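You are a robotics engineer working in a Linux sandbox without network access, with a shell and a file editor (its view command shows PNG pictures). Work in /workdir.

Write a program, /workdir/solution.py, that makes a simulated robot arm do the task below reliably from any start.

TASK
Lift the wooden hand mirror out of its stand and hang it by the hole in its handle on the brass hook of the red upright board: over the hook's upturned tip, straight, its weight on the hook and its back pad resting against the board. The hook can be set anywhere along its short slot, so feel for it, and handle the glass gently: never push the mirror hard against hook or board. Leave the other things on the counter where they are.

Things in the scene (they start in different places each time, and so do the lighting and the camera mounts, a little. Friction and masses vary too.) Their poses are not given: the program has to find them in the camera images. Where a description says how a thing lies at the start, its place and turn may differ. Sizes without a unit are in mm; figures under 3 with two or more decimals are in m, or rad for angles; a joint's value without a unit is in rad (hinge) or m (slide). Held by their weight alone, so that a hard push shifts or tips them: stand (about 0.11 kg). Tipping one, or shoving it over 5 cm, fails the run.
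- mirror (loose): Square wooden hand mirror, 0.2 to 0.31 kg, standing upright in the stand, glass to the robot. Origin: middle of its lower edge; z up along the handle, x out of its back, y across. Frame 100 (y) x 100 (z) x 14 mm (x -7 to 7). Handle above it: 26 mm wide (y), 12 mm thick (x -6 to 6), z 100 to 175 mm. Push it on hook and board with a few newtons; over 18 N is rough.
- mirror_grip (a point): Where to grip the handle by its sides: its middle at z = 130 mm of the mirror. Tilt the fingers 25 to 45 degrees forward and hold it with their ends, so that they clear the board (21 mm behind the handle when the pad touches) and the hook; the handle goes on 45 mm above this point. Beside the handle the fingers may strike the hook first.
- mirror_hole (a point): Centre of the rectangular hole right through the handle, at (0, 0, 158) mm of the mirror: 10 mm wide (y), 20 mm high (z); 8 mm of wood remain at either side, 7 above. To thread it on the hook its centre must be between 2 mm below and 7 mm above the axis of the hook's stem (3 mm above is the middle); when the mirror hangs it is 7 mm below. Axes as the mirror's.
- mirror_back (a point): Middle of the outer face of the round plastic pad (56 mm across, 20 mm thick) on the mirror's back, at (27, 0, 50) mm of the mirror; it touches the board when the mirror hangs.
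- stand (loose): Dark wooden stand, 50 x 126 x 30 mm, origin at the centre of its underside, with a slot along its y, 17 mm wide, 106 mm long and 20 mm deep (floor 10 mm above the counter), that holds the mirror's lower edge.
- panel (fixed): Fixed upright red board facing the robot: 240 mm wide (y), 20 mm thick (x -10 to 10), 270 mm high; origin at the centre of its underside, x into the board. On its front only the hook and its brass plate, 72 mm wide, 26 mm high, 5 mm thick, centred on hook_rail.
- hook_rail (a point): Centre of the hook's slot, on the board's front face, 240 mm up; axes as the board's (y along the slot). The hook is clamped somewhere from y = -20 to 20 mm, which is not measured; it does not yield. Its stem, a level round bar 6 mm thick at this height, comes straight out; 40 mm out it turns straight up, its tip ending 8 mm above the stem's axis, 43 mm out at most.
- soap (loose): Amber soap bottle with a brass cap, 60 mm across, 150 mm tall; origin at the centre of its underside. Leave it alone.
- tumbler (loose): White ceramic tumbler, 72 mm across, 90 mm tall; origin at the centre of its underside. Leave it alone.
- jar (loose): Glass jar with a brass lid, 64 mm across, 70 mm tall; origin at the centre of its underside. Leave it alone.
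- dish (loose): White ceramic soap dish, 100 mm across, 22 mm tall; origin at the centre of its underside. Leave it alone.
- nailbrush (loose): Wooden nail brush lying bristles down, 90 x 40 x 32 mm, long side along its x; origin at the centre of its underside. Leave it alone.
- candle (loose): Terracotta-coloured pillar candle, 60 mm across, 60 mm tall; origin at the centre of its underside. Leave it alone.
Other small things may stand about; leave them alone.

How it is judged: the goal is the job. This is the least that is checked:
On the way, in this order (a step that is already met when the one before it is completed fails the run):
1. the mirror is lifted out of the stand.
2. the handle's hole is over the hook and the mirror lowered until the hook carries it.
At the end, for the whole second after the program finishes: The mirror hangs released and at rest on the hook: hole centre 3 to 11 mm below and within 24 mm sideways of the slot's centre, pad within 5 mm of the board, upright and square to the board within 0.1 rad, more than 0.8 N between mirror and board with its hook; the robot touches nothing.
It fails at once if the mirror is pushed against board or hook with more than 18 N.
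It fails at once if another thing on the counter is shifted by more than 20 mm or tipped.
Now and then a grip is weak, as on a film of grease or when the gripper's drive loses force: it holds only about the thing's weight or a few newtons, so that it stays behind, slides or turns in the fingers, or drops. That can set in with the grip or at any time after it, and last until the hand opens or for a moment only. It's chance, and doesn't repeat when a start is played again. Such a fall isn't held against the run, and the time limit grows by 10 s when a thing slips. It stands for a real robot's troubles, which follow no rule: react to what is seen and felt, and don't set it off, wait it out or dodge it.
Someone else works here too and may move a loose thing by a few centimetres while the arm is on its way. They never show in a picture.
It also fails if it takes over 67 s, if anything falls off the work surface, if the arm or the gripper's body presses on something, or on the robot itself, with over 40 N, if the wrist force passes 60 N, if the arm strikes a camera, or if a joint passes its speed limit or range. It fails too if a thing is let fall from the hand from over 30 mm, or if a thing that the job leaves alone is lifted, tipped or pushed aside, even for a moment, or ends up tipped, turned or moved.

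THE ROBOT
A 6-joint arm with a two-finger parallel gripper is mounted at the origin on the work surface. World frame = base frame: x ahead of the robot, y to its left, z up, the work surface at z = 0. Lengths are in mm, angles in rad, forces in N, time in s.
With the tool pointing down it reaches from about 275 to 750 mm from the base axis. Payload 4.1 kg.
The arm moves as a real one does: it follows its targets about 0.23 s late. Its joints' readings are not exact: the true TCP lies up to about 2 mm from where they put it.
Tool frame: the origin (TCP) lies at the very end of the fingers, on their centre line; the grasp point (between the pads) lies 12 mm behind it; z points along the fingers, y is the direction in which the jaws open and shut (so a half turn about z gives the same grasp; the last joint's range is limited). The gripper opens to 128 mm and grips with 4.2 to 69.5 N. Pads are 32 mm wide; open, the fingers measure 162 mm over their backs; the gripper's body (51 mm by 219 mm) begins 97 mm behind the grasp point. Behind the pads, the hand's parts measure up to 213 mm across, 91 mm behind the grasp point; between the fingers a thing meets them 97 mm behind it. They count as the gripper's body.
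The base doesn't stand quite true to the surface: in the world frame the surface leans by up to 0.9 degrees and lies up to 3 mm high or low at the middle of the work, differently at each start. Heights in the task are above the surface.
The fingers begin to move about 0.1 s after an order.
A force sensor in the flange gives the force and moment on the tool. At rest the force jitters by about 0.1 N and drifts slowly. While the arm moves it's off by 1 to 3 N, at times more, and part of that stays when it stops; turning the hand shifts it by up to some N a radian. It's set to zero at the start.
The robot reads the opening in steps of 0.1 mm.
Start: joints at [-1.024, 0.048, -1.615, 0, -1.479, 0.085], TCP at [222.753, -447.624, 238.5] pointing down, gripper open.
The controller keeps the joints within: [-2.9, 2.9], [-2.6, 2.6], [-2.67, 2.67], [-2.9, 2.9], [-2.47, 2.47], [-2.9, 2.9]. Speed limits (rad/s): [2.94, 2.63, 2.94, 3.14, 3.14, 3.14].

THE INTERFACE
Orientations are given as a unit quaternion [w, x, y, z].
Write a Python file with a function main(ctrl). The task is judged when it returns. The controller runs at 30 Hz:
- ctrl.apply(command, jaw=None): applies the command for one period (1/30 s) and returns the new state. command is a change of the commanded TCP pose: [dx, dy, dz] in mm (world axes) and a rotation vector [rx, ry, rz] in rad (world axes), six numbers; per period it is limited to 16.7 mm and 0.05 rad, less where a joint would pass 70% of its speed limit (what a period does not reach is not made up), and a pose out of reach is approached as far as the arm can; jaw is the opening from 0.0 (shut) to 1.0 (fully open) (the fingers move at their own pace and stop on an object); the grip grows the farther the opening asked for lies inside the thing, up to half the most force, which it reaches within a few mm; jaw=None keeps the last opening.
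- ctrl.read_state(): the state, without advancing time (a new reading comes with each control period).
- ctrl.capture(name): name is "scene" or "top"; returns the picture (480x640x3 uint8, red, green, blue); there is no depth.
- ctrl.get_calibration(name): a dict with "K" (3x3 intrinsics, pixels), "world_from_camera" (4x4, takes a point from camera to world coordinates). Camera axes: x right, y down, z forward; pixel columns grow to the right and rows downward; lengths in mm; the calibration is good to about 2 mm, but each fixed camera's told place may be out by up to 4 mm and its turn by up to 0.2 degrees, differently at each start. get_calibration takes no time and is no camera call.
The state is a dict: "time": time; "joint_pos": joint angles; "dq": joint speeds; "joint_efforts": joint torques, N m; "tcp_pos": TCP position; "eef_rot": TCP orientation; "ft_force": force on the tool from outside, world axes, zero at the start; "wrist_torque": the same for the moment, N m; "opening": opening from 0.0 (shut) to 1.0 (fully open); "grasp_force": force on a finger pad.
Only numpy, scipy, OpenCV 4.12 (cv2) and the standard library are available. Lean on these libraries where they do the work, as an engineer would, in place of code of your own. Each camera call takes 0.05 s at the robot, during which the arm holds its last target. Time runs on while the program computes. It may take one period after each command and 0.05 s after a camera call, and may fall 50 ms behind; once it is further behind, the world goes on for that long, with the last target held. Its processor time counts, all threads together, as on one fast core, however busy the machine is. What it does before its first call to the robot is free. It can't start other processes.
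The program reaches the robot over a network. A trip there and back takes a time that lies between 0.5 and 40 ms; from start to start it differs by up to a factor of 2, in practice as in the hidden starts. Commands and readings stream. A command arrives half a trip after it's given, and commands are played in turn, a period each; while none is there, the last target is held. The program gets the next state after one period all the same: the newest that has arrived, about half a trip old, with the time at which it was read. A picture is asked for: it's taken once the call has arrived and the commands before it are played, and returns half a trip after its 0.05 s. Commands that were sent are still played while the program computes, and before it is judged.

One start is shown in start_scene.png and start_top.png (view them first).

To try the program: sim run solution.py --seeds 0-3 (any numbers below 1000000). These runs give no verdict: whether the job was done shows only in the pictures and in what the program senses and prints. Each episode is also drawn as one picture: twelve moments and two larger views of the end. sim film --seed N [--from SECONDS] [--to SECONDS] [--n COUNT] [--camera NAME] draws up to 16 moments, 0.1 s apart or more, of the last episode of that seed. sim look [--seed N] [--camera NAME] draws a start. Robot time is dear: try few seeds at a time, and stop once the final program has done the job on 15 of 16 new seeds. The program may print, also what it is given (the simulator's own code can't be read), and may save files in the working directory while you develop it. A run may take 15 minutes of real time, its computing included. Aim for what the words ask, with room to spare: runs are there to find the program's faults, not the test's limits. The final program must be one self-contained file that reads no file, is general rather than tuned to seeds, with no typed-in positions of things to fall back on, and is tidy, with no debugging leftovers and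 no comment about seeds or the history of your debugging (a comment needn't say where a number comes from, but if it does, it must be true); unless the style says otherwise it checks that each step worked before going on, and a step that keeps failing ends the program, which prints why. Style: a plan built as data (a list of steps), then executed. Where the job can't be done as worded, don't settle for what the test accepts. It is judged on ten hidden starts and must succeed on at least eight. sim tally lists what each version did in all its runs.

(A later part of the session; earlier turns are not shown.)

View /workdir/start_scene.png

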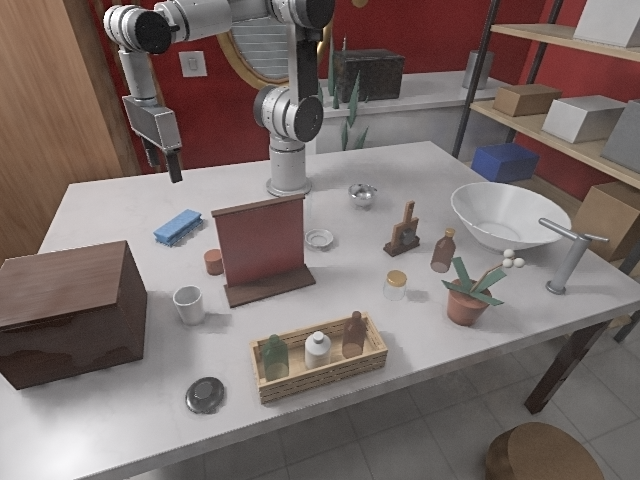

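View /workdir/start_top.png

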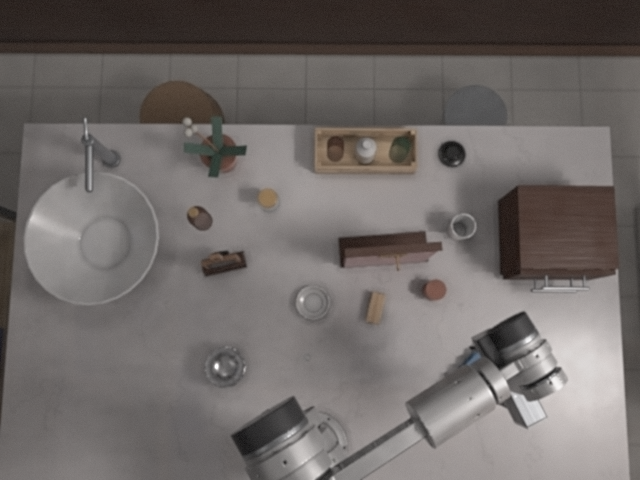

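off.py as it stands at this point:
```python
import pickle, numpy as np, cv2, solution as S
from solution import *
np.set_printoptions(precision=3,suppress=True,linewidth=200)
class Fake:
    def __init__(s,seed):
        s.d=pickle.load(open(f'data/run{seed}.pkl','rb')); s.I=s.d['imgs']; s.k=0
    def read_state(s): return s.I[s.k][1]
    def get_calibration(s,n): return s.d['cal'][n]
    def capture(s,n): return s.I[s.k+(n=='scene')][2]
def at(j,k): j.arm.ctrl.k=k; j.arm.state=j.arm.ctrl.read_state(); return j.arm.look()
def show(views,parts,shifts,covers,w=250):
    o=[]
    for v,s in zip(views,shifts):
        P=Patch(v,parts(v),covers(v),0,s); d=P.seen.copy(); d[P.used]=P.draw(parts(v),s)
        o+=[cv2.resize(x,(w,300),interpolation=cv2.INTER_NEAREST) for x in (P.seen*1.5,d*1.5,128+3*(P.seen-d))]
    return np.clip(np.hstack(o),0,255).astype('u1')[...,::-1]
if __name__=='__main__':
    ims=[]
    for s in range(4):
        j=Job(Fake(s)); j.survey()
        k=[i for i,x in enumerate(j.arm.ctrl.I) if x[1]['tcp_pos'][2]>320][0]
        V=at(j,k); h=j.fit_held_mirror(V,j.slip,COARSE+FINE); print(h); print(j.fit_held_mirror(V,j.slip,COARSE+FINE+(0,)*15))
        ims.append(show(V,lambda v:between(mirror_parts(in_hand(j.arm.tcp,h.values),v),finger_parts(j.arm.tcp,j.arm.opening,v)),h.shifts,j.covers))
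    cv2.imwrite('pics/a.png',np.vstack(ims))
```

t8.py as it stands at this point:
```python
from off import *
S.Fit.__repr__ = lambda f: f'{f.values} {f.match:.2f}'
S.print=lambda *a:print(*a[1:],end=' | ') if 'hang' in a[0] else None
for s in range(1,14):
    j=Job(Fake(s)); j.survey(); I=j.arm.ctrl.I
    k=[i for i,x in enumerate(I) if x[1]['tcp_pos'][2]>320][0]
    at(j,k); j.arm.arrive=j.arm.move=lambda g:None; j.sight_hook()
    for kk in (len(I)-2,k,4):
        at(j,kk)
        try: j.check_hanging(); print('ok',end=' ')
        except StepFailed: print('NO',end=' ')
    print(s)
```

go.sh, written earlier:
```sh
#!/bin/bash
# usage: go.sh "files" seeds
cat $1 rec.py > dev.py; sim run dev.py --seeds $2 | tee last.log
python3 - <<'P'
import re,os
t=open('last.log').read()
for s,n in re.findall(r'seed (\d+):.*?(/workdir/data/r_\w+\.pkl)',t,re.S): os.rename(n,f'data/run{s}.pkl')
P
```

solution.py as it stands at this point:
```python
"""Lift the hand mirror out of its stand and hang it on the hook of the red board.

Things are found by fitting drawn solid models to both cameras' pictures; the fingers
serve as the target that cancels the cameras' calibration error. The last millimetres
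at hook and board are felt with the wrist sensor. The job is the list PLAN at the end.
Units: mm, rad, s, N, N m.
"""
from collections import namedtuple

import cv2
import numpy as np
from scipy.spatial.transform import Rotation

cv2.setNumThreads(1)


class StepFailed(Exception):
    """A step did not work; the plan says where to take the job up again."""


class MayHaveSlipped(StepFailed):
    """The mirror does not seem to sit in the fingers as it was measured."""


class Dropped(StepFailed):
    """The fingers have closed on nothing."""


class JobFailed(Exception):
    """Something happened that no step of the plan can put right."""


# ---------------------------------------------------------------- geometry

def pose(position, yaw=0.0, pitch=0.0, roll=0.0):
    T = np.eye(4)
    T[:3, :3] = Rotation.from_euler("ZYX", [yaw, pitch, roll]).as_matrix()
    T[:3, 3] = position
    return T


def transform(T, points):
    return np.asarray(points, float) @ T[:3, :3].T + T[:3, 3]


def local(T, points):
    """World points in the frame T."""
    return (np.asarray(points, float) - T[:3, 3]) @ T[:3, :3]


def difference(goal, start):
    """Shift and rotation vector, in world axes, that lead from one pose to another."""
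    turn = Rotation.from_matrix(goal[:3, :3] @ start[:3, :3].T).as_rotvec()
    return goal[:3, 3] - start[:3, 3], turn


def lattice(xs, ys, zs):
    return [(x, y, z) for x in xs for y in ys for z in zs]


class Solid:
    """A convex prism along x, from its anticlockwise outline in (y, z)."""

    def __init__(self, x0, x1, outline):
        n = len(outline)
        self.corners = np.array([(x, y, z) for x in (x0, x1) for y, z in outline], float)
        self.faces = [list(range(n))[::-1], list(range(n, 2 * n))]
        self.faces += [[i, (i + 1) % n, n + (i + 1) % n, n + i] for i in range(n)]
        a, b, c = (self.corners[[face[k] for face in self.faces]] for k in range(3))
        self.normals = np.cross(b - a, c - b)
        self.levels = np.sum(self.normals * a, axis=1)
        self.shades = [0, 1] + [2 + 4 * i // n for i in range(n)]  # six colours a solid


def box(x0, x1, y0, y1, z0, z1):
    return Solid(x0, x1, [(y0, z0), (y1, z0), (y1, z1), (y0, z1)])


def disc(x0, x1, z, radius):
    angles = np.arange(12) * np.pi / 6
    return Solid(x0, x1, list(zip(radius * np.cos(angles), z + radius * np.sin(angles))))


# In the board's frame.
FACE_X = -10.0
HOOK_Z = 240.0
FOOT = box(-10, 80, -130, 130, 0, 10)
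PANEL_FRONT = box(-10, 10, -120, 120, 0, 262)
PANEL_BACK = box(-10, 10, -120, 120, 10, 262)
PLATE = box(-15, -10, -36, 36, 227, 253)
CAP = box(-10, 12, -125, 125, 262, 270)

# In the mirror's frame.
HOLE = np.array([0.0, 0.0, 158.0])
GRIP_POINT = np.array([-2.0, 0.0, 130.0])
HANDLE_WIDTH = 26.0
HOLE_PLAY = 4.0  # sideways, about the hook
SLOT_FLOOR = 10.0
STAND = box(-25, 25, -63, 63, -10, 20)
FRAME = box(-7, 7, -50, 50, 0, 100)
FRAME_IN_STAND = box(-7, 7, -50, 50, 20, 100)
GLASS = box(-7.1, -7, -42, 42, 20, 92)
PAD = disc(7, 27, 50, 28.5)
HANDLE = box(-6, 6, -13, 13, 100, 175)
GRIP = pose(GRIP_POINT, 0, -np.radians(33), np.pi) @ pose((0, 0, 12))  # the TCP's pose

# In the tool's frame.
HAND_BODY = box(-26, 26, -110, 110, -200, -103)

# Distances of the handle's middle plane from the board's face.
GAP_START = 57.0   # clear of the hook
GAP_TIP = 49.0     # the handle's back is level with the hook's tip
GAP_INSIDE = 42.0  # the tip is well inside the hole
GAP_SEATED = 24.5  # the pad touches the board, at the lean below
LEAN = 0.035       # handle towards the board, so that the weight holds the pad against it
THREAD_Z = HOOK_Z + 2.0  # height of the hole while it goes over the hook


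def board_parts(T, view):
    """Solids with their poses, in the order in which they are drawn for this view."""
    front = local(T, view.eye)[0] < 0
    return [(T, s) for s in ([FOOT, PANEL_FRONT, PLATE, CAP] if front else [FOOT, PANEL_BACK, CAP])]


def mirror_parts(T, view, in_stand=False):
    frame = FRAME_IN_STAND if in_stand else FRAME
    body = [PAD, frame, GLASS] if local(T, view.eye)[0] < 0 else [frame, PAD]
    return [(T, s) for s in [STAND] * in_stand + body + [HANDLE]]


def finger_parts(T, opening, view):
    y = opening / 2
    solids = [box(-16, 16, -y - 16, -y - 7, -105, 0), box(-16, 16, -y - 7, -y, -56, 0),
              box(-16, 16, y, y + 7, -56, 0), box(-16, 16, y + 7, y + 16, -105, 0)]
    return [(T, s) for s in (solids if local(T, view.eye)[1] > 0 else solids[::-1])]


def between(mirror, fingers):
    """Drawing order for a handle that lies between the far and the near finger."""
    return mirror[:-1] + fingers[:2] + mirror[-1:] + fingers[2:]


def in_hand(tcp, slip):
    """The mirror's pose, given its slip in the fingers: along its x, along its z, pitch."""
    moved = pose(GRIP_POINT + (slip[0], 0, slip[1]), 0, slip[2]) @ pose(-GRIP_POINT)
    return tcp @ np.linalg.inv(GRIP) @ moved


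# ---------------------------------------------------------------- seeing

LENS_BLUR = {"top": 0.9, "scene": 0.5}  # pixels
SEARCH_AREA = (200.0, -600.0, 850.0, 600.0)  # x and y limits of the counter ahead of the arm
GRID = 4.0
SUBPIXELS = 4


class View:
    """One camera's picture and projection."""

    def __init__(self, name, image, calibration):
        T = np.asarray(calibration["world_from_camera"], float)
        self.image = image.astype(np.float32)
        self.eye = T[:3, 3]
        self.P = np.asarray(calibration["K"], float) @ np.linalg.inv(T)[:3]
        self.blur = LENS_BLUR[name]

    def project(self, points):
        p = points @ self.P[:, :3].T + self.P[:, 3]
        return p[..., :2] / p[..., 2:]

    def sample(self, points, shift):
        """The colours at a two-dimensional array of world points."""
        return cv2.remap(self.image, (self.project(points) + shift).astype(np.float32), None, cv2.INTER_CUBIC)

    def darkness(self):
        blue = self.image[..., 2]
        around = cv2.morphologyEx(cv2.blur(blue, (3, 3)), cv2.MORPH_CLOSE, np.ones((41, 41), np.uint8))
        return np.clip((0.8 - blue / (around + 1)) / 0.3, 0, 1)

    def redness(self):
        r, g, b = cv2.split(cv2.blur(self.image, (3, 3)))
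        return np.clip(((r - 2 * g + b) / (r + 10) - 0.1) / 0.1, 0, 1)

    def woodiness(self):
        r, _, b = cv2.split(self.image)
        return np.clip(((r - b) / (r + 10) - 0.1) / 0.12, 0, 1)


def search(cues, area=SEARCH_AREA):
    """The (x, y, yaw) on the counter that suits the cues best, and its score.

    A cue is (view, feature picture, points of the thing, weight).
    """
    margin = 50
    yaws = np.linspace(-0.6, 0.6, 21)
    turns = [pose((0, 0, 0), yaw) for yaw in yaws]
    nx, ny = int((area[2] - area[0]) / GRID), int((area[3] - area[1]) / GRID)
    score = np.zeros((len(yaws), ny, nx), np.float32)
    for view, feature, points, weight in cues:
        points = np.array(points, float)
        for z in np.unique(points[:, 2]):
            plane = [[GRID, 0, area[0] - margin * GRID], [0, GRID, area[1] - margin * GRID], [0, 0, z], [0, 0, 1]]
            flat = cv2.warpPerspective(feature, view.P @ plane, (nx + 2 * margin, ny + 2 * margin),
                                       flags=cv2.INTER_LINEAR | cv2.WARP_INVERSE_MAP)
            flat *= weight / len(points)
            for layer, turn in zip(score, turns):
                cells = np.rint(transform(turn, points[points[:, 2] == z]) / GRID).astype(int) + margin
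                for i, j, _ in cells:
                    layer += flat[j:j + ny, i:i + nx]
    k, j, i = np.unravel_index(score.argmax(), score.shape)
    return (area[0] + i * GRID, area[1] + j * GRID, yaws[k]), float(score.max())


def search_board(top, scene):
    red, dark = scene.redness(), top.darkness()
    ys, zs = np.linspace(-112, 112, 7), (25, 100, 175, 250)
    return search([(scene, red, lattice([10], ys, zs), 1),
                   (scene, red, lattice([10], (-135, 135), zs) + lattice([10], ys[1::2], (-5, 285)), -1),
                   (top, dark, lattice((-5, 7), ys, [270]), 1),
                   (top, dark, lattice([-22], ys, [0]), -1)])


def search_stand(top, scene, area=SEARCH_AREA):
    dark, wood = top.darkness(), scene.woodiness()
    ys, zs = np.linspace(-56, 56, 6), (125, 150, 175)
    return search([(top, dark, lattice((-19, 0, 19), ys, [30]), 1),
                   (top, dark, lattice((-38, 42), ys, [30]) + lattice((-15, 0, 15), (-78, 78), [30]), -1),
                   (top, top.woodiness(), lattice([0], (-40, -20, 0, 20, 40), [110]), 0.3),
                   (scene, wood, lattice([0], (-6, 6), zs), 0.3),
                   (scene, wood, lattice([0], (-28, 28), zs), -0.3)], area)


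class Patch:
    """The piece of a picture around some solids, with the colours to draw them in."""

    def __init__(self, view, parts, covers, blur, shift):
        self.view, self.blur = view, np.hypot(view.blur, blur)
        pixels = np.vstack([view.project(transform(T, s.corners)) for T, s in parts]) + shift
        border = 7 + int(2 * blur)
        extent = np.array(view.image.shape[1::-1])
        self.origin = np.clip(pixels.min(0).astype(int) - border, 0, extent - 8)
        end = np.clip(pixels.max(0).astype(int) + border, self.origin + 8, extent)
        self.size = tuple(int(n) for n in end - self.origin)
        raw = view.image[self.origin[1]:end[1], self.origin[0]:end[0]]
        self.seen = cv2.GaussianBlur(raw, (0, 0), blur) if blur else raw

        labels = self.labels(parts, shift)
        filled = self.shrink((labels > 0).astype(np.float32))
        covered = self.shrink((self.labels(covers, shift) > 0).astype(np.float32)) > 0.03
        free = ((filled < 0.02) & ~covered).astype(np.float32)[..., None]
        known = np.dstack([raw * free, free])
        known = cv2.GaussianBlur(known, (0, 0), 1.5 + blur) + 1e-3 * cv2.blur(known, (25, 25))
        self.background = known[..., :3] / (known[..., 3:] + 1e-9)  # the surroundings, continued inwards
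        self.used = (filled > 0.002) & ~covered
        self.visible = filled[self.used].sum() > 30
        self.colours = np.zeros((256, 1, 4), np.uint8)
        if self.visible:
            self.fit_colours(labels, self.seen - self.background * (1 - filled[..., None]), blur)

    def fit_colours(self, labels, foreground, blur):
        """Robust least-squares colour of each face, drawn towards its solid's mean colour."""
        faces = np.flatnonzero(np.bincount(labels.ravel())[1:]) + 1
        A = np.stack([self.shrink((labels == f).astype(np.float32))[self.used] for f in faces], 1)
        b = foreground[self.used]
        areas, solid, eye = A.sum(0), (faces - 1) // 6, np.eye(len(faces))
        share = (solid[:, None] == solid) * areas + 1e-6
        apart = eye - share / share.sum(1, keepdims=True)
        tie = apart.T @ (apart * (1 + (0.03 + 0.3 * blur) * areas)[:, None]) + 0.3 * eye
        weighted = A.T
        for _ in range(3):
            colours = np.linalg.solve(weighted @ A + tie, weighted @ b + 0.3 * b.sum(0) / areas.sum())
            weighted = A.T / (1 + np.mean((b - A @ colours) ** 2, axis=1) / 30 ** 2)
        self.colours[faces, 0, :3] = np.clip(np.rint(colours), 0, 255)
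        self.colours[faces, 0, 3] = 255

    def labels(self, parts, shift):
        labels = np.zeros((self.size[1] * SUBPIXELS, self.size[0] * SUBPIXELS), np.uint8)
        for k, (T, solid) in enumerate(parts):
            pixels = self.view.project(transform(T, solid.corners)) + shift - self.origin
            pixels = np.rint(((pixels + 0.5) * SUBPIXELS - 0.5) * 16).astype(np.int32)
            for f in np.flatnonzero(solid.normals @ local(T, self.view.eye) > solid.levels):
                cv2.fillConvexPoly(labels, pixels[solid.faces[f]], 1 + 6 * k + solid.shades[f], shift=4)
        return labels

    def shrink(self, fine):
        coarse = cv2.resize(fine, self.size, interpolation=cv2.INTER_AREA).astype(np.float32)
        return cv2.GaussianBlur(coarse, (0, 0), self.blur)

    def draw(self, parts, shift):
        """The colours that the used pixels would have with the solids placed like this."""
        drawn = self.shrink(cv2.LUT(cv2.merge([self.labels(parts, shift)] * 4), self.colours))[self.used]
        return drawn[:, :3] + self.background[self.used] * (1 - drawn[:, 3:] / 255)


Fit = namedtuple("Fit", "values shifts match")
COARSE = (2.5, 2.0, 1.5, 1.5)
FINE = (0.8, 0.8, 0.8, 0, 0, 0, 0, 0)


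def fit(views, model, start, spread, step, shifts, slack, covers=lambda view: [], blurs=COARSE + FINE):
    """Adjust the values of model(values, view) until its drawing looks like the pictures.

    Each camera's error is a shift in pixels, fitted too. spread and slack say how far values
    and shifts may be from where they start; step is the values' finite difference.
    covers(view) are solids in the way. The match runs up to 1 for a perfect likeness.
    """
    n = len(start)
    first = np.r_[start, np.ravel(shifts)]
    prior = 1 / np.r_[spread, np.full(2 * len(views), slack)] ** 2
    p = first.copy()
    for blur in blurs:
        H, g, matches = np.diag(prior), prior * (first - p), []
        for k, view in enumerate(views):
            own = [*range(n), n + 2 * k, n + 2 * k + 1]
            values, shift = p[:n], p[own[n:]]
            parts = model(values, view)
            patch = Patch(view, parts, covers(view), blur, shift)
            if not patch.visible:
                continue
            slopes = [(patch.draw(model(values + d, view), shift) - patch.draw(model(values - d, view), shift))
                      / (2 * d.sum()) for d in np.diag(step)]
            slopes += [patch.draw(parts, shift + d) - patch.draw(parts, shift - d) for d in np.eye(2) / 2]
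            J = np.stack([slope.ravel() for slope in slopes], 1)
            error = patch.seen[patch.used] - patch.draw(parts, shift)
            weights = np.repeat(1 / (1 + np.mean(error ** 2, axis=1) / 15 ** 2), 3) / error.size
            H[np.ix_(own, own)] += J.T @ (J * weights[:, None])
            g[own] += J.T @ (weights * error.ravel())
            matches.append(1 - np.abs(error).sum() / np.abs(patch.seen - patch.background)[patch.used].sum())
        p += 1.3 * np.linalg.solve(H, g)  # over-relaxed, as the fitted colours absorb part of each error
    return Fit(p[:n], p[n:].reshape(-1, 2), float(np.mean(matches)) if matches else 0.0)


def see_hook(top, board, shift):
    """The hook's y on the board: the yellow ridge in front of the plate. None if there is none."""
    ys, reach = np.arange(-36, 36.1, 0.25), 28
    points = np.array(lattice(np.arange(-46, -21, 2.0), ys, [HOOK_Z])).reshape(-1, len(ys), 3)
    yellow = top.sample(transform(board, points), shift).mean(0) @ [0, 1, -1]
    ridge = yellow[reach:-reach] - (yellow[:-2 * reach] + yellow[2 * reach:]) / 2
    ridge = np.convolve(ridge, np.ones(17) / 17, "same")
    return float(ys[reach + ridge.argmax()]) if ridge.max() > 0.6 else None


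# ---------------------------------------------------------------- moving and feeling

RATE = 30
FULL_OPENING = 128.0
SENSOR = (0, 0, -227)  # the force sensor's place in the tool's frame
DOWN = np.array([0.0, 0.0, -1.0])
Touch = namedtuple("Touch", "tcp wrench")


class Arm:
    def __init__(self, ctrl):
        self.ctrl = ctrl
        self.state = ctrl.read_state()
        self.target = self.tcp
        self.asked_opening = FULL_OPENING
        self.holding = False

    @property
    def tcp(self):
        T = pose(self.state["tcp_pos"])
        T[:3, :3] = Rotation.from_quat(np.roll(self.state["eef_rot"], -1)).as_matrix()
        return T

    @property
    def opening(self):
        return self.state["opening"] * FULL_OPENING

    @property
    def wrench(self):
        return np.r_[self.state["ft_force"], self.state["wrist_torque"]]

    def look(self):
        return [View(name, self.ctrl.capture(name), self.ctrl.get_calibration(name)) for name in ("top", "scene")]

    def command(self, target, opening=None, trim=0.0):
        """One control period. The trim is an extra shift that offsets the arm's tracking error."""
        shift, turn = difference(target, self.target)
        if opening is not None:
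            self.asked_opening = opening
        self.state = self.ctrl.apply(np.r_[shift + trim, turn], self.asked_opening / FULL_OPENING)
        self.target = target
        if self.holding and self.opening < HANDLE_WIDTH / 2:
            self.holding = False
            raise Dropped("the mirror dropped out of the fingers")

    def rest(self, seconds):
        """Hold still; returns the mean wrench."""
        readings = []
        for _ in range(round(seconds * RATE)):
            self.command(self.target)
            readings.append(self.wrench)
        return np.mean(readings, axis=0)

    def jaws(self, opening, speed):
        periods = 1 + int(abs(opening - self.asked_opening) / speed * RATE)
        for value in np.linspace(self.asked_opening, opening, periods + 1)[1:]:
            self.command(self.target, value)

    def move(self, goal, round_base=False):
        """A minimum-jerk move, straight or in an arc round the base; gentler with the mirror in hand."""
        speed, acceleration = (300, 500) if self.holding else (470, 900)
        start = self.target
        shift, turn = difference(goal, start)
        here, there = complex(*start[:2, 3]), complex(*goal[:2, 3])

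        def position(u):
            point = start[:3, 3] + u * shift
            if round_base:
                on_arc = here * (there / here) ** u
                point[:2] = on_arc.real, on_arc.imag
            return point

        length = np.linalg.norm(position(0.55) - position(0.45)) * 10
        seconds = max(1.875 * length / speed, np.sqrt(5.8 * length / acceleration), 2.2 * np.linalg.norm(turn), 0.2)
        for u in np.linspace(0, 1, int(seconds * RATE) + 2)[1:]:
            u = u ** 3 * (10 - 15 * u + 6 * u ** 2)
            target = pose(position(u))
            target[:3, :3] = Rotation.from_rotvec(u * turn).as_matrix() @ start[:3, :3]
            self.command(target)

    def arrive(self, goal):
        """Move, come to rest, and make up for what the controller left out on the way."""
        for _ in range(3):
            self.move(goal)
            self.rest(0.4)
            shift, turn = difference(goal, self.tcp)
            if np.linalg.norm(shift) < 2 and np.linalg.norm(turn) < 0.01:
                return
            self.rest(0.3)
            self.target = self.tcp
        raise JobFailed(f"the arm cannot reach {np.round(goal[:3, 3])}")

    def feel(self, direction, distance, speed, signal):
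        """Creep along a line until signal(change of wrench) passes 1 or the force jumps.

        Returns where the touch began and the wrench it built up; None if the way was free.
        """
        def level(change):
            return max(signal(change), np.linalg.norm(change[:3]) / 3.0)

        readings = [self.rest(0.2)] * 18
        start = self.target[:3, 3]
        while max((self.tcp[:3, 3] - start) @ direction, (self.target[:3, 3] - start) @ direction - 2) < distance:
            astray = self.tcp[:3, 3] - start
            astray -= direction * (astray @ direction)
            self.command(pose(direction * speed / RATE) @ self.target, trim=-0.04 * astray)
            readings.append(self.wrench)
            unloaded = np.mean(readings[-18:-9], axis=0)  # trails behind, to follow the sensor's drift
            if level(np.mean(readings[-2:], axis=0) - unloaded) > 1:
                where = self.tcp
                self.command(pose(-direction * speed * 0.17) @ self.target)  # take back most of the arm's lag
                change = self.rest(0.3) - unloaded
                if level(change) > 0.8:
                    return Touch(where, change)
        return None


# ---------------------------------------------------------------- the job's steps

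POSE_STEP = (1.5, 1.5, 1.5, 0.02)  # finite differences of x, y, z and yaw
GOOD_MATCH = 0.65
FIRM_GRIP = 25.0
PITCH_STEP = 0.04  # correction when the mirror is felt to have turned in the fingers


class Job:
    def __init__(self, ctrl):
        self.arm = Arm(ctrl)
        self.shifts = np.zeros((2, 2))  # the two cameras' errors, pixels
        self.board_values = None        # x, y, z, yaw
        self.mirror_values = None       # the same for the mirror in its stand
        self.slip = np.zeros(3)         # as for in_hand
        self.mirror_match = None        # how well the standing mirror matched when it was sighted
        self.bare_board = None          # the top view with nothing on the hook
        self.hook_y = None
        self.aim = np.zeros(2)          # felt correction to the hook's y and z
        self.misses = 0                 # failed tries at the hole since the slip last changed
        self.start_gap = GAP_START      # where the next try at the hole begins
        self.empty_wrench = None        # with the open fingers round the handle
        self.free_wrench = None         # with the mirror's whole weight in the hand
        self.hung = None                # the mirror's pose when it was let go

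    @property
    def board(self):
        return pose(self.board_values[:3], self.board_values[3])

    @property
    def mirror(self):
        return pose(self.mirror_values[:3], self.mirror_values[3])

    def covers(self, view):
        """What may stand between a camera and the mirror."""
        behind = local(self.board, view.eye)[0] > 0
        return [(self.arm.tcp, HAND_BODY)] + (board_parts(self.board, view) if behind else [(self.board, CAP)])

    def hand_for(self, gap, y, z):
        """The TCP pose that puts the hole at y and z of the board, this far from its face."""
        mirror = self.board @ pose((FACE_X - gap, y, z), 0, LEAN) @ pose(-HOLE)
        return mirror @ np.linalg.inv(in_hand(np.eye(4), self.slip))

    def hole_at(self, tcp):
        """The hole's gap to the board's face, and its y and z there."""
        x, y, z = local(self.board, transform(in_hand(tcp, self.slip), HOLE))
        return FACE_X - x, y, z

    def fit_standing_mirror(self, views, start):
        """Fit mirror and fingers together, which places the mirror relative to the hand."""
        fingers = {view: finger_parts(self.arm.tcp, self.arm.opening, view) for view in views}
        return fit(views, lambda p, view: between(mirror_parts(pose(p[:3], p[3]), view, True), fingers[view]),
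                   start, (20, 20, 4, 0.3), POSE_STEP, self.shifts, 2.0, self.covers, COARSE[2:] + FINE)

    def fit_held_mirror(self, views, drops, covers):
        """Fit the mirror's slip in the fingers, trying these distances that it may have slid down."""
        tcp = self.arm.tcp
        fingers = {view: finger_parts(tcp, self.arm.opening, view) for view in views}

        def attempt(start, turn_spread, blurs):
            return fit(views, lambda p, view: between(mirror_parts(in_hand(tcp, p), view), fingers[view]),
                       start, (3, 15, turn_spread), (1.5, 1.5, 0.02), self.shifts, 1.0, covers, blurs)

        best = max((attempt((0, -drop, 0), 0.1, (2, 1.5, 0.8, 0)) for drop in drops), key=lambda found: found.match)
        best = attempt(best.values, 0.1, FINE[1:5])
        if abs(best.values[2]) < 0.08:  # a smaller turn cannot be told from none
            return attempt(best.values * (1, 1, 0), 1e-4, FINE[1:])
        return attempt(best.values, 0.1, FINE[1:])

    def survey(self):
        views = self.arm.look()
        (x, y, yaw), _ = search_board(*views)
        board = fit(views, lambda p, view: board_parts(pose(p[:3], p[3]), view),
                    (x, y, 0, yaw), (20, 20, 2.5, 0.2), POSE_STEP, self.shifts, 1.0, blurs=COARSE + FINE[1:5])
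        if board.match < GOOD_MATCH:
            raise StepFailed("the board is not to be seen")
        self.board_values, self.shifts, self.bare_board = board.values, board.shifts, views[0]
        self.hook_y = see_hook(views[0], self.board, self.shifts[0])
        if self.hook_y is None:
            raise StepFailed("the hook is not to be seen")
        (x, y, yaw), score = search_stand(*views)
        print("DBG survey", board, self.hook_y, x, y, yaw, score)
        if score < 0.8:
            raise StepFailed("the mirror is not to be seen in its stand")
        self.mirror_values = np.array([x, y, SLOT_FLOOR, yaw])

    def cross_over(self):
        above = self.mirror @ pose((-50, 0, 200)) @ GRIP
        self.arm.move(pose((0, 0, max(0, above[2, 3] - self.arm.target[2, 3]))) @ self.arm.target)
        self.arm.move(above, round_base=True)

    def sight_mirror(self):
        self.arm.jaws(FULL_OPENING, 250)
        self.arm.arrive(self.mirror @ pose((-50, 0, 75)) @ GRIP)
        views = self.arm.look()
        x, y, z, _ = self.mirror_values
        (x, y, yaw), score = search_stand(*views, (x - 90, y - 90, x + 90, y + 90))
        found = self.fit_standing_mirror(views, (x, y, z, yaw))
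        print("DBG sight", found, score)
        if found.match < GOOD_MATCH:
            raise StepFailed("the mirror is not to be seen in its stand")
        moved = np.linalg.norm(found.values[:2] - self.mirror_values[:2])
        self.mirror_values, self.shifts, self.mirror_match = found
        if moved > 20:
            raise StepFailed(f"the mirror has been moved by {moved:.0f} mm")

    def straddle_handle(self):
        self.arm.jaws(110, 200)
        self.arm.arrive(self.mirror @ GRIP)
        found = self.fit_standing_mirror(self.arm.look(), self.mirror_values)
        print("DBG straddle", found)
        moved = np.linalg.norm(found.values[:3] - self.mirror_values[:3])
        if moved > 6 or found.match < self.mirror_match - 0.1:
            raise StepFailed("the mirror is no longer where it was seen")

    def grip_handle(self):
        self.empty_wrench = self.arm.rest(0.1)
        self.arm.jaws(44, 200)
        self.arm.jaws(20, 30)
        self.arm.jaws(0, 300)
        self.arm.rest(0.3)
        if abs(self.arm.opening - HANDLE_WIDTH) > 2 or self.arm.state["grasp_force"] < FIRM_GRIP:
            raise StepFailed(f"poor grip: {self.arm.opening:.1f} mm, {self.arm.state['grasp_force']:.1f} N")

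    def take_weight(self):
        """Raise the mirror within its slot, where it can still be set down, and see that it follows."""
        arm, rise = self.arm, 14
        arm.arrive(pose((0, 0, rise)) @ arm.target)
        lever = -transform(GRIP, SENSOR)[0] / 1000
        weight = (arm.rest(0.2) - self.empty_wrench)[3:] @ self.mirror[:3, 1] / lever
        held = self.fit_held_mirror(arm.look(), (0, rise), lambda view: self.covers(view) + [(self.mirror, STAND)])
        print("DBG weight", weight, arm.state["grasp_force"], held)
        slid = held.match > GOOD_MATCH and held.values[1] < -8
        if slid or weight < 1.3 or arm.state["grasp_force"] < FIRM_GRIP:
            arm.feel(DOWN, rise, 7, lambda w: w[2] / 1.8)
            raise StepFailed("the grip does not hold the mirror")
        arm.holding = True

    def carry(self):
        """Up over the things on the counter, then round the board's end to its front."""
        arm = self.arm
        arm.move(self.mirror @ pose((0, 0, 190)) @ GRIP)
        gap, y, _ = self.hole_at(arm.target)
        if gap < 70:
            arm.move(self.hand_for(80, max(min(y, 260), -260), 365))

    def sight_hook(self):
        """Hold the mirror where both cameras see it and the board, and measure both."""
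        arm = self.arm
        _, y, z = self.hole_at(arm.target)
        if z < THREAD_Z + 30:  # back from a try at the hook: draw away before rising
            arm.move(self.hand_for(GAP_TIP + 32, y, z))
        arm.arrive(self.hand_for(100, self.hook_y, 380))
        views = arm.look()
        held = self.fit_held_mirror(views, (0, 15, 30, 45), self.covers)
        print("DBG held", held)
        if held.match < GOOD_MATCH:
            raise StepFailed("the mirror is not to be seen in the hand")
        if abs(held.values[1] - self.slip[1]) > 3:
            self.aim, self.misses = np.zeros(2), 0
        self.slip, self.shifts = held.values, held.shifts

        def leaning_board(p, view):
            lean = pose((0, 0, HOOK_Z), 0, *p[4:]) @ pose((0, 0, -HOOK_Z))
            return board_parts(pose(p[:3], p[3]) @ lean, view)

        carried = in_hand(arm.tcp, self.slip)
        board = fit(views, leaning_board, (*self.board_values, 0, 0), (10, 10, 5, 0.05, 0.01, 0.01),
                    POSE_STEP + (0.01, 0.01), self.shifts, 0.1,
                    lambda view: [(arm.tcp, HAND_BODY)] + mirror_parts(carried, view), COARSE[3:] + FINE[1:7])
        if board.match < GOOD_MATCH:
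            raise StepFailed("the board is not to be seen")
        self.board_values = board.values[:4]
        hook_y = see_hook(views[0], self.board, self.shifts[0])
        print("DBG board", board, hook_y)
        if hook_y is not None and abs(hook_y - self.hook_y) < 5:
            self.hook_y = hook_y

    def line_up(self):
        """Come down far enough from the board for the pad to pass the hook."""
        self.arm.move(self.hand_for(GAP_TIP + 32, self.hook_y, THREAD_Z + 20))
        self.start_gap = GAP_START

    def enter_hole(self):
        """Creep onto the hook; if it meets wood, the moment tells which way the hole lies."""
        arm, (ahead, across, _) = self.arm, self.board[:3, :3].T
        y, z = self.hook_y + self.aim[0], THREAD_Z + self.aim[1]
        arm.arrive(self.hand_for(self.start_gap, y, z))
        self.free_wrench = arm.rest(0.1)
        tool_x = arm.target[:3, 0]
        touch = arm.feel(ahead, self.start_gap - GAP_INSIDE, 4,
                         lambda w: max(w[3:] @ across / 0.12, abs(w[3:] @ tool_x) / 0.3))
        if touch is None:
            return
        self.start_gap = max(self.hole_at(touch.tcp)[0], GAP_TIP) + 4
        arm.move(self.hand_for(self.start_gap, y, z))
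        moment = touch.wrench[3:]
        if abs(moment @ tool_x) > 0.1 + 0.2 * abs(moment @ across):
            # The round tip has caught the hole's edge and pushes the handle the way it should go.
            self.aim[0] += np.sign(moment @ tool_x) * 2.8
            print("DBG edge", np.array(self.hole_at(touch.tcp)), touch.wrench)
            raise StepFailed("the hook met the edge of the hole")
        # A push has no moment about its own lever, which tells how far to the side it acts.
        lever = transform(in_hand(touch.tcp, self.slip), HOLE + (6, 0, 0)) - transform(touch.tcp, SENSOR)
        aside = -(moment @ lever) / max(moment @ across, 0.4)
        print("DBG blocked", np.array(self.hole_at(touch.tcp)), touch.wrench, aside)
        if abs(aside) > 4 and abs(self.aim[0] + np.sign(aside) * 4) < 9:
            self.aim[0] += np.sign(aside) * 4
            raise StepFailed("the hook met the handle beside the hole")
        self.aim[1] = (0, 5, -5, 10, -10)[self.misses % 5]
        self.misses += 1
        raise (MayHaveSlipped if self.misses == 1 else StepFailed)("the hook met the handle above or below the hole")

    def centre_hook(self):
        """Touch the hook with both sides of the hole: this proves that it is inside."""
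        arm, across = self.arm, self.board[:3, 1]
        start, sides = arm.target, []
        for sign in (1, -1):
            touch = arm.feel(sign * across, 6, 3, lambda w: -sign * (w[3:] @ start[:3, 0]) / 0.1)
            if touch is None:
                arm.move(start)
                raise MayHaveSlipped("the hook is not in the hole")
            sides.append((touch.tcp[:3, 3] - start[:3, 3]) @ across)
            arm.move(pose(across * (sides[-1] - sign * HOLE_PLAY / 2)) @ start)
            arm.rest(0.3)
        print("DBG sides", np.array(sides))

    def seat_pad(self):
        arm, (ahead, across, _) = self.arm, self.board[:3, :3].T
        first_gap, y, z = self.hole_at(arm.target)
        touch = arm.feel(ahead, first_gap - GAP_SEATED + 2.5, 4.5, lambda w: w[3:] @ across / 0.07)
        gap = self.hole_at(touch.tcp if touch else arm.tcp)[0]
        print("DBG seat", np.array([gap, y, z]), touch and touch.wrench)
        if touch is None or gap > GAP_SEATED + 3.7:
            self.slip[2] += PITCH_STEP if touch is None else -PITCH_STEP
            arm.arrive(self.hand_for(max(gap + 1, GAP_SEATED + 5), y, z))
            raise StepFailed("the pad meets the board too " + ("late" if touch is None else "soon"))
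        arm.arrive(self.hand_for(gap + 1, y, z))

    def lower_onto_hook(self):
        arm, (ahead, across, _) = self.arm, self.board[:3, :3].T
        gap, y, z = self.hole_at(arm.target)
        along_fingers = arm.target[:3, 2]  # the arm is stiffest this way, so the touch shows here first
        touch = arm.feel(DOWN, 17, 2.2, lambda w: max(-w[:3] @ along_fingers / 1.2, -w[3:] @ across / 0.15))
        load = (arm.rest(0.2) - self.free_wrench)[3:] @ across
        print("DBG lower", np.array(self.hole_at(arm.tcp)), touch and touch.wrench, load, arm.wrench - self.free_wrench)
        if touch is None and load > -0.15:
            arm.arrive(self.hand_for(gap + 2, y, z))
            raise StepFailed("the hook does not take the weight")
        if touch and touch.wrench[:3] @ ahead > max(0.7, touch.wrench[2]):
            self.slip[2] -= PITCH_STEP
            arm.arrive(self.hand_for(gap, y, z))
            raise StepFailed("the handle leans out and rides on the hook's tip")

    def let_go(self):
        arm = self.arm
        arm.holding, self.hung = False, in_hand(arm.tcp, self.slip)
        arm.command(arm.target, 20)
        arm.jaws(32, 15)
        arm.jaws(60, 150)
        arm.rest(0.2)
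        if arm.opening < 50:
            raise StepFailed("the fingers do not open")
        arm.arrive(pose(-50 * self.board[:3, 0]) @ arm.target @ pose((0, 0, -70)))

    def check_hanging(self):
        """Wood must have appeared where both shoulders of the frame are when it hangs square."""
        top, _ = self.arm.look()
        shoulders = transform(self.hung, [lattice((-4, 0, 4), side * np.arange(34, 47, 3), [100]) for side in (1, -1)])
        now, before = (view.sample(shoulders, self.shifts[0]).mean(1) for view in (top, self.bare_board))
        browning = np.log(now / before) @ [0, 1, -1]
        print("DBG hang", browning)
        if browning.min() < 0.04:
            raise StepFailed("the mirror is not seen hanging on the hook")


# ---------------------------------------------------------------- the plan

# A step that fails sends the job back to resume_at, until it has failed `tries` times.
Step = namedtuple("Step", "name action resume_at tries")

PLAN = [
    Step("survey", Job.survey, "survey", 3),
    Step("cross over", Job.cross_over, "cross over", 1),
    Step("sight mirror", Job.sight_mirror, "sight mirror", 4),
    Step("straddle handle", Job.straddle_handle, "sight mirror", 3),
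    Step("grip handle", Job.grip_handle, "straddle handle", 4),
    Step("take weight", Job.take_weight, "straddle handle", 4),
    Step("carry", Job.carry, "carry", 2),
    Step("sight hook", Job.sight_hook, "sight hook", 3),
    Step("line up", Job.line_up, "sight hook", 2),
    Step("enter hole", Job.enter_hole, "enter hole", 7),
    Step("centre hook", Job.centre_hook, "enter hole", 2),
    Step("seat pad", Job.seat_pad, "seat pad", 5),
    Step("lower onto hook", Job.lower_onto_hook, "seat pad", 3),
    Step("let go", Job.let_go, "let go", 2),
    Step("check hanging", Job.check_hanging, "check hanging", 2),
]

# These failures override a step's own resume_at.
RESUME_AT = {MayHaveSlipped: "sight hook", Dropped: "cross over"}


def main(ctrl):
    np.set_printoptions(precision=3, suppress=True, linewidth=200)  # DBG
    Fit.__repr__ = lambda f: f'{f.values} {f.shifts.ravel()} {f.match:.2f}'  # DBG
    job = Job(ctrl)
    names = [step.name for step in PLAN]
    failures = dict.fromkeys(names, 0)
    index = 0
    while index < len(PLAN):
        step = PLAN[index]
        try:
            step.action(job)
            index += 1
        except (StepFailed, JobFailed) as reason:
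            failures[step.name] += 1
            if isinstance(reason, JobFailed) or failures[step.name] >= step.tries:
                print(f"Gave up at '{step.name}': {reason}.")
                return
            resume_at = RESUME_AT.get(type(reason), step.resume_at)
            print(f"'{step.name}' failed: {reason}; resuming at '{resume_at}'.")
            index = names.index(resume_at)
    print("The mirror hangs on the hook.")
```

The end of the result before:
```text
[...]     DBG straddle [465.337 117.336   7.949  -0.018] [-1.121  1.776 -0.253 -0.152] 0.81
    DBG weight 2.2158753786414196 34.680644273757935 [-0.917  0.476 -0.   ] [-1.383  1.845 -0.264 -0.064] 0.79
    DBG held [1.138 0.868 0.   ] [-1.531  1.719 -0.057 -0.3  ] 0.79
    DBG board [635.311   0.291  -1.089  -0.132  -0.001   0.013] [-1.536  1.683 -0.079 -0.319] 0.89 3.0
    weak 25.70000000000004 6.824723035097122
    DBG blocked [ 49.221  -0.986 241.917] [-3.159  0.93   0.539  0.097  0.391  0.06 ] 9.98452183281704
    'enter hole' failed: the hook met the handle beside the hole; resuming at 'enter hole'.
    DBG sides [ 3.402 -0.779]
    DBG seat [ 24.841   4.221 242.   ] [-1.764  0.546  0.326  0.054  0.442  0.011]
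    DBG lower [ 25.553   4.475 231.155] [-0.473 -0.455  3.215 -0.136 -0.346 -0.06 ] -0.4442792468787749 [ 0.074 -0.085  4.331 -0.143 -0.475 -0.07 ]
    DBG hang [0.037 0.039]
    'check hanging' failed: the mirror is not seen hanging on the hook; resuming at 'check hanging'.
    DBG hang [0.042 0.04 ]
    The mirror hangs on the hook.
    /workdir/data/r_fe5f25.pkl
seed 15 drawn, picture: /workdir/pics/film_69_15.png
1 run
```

```bash
cd /workdir; cat > f4.py <<'E'
def probe(j):
    a=j.arm
    ims=np.array([a.ctrl.capture('top') for _ in range(14)],float).mean(3); c=j.bare_board.project(transform(j.hung,(0,0,60))).astype(int)
    sd=ims.std(0); print('temporal sd max: mirror',sd[c[1]-8:c[1]+8,c[0]-24:c[0]+24].max(),'board',sd[c[1]-30:c[1]-14,c[0]-24:c[0]+24].max())
    a.jaws(0,300); out=[]
    for y,z,x in((j.hook_y,153,-44),(j.hook_y+85,153,-10)):
        T=lambda d:j.board@pose((x-d,y,z),0,-np.radians(45),np.pi)@pose((-16,0,0))
        a.move(T(x+90)); a.arrive(T(6))
        t=a.feel(j.board[:3,0],12,3,lambda w:w[3:]@j.board[:3,1]/.15)
        out.append(local(j.board,transform(t.tcp,(16,0,0)))); a.move(T(x+90))
    print('probe',out,'pad gap',out[1][0]-out[0][0]-34)
PLAN.append(Step('probe',probe,'probe',1))
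E
cat > t8.py <<'E'
from off import *
S.print=lambda *a:None
for s in range(2,17):
    j=Job(Fake(s)); j.survey(); I=j.arm.ctrl.I
    k=[i for i,x in enumerate(I) if x[1]['tcp_pos'][2]>320][-2]
    at(j,k); j.arm.arrive=j.arm.move=lambda g:None; j.sight_hook()
    j.arm.state=[l for l in j.arm.ctrl.d['log'] if l['grasp_force']>5][-1]; H=in_hand(j.arm.tcp,j.slip)
    P=transform(H,[lattice((-4,0,4),side*np.arange(34,47,3),[100]) for side in(1,-1)])
    print(s,end=' ')
    for kk in (len(I)-2,k,4):
        top=at(j,kk)[0]; n,b=(v.sample(P,j.shifts[0]).mean(1) for v in(top,j.bare_board)); print(np.log(n/b)@[0,1,-1],np.log(n/b)@[.5,.5,-1],end=' | ')
    print()
E
python3 t8.py; sed -i 's/browning.min() < 0.04/browning.min() < 0.02/' solution.py; ./go.sh "solution.py f4.py" 106-107
```

```text
2 [0.114 0.129] [0.151 0.191] | [0.001 0.002] [-0.005  0.004] | [0.    0.002] [-0.008 -0.   ] | 
3 [0.094 0.089] [0.16  0.156] | [ 0.011 -0.003] [0.024 0.007] | [-0.002 -0.006] [-0.004 -0.003] | 
4 [0.076 0.076] [0.053 0.063] | [-0.001 -0.003] [-0.009  0.004] | [-0.003 -0.   ] [-0.009  0.006] | 
5 [0.092 0.095] [0.134 0.139] | [-0.001 -0.003] [-0.002  0.001] | [-0.002 -0.   ] [-0.005  0.001] | 
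6 [0.064 0.082] [0.101 0.134] | [-0.     0.001] [-0.008 -0.001] | [-0.002 -0.   ] [-0.005  0.002] | 
7 [0.084 0.098] [0.076 0.094] | [0.007 0.001] [-0.002 -0.026] | [0.002 0.002] [0.003 0.001] | 
8 [0.081 0.09 ] [0.13  0.154] | [-0. -0.] [-0.001 -0.001] | [-0.001 -0.001] [ 0.003 -0.002] | 
9 [0.096 0.098] [0.149 0.147] | [-0.002  0.003] [-0.003  0.002] | [-0.  0.] [-0.002  0.001] | 
10 [0.079 0.081] [0.125 0.112] | [ 0.004 -0.002] [ 0.004 -0.008] | [-0.001  0.002] [ 0.001 -0.002] | 
11 [0.144 0.125] [0.241 0.23 ] | [-0.    -0.002] [-0.005 -0.002] | [-0.001 -0.002] [ 0.    -0.001] | 
12 [0.118 0.098] [0.142 0.114] | [ 0.002 -0.003] [0.008 0.003] | [-0.    -0.002] [0.001 0.002] | 
13 [0.071 0.064] [0.126 0.113] | [-0.001 -0.002] [-0. -0.] | [ 0.002 -0.001] [ 0.001 -0.002] | 
14 [0.072 0.072] [0.101 0.105] | [-0.011 -0.003] [-0.005 -0.011] | [-0.012 -0.001] [-0.012 -0.01 ] | 
15 [0.044 0.038] [0.055 0.038] | [-0.001 -0.001] [-0.005  0.003] | [-0.    -0.001] [-0.     0.002] | 
16 [0.101 0.107] [0.193 0.2  ] | [ 0.002 -0.   ] [0.002 0.   ] | [-0. -0.] [-0.001  0.   ] | 
seed 106: ran (58.67 s, 2.95 s of it while the program computed)
  peaks (forces smoothed over 0.04 s; joint_speed as a share of its limit): {'wrist_N': 14.66, 'joint_speed': 0.38}
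  printed:
    DBG survey [ 635.145 -204.797    0.746   -0.009] [ 0.247 -0.574  0.147 -0.095] 0.90 17.75 544.0 256.0 -0.12 1.5639358758926392
    DBG sight [549.486 265.337   9.314  -0.059] [ 1.02   0.673 -1.056 -1.323] 0.83 1.4858261346817017
    DBG straddle [549.002 266.323   9.417  -0.045] [ 1.197  0.768 -1.039 -1.337] 0.84
    'grip handle' failed: poor grip: 25.8 mm, 10.1 N; resuming at 'straddle handle'.
    DBG straddle [549.488 264.764   8.757  -0.034] [ 1.139  0.774 -1.095 -1.544] 0.84
    DBG weight 2.8947814487178753 34.70749855041504 [ 0.042 -0.206  0.   ] [ 1.633  0.63  -1.195 -1.4  ] 0.87
    DBG held [0.07  3.608 0.   ] [ 0.847  1.135 -0.874 -1.623] 0.87
    DBG board [ 638.151 -204.338   -1.434   -0.011   -0.012    0.006] [ 0.85   1.113 -0.882 -1.63 ] 0.91 18.25
    DBG sides [ 2.512 -1.655]
    DBG seat [ 24.651  18.595 242.   ] [-3.8    0.101  0.264  0.01   0.851  0.007]
    DBG lower [ 25.425  18.414 232.426] [ 0.337  0.749  2.586  0.069 -0.333  0.056] -0.3933088468099531 [ 0.636  0.841  3.763  0.063 -0.434  0.042]
    DBG hang [0.123 0.113]
    temporal sd max: mirror 3.6701436822726805 board 3.491161499670281
    probe [array([-45.001,  18.318, 152.949]), array([-10.751, 103.264, 152.886])] pad gap 0.2500876350355483
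    The mirror hangs on the hook.
    /workdir/data/r_22db87.pkl
seed 107: ran (53.17 s, 2.56 s of it while the program computed)
  peaks (forces smoothed over 0.04 s; joint_speed as a share of its limit): {'wrist_N': 11.01, 'joint_speed': 0.46}
  printed:
    DBG survey [ 644.371 -175.185   -3.77     0.069] [ 2.086 -0.9    0.573  0.166] 0.88 0.5 484.0 160.0 -0.12 1.5562126636505127
    DBG sight [482.924 165.016   6.518  -0.161] [ 2.548  0.047 -0.098  0.722] 0.85 1.5567190647125244
    DBG straddle [482.859 165.782   6.955  -0.149] [ 2.749  0.175 -0.334  0.781] 0.85
    DBG weight 2.2890568790776276 34.7126179933548 [-3.205 -0.056  0.   ] [ 2.548  0.047 -0.564  1.107] 0.84
    DBG held [0.337 3.234 0.   ] [2.181 0.438 0.163 0.675] 0.88
    DBG board [ 647.383 -173.608   -0.771    0.071    0.001   -0.006] [2.187 0.402 0.155 0.652] 0.89 0.25
    DBG sides [ 1.763 -2.38 ]
    DBG seat [ 25.847  -0.13  242.   ] [-3.973 -0.412  0.298 -0.053  0.84   0.012]
    DBG lower [ 26.614  -0.181 232.681] [-0.303  0.248  2.45   0.053 -0.252  0.028] -0.3209700777319635 [ 0.851  0.435  2.862  0.078 -0.354  0.072]
    DBG hang [0.093 0.107]
    temporal sd max: mirror 5.100853603368087 board 4.478785974962838
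    probe [array([-46.776,   0.351, 153.02 ]), array([-12.433,  85.282, 152.901])] pad gap 0.3432451976488693
    The mirror hangs on the hook.
    /workdir/data/r_0c15ff.pkl
seed 106 drawn, picture: /workdir/pics/film_71_106.png
seed 107 drawn, picture: /workdir/pics/film_71_107.png
2 run
```

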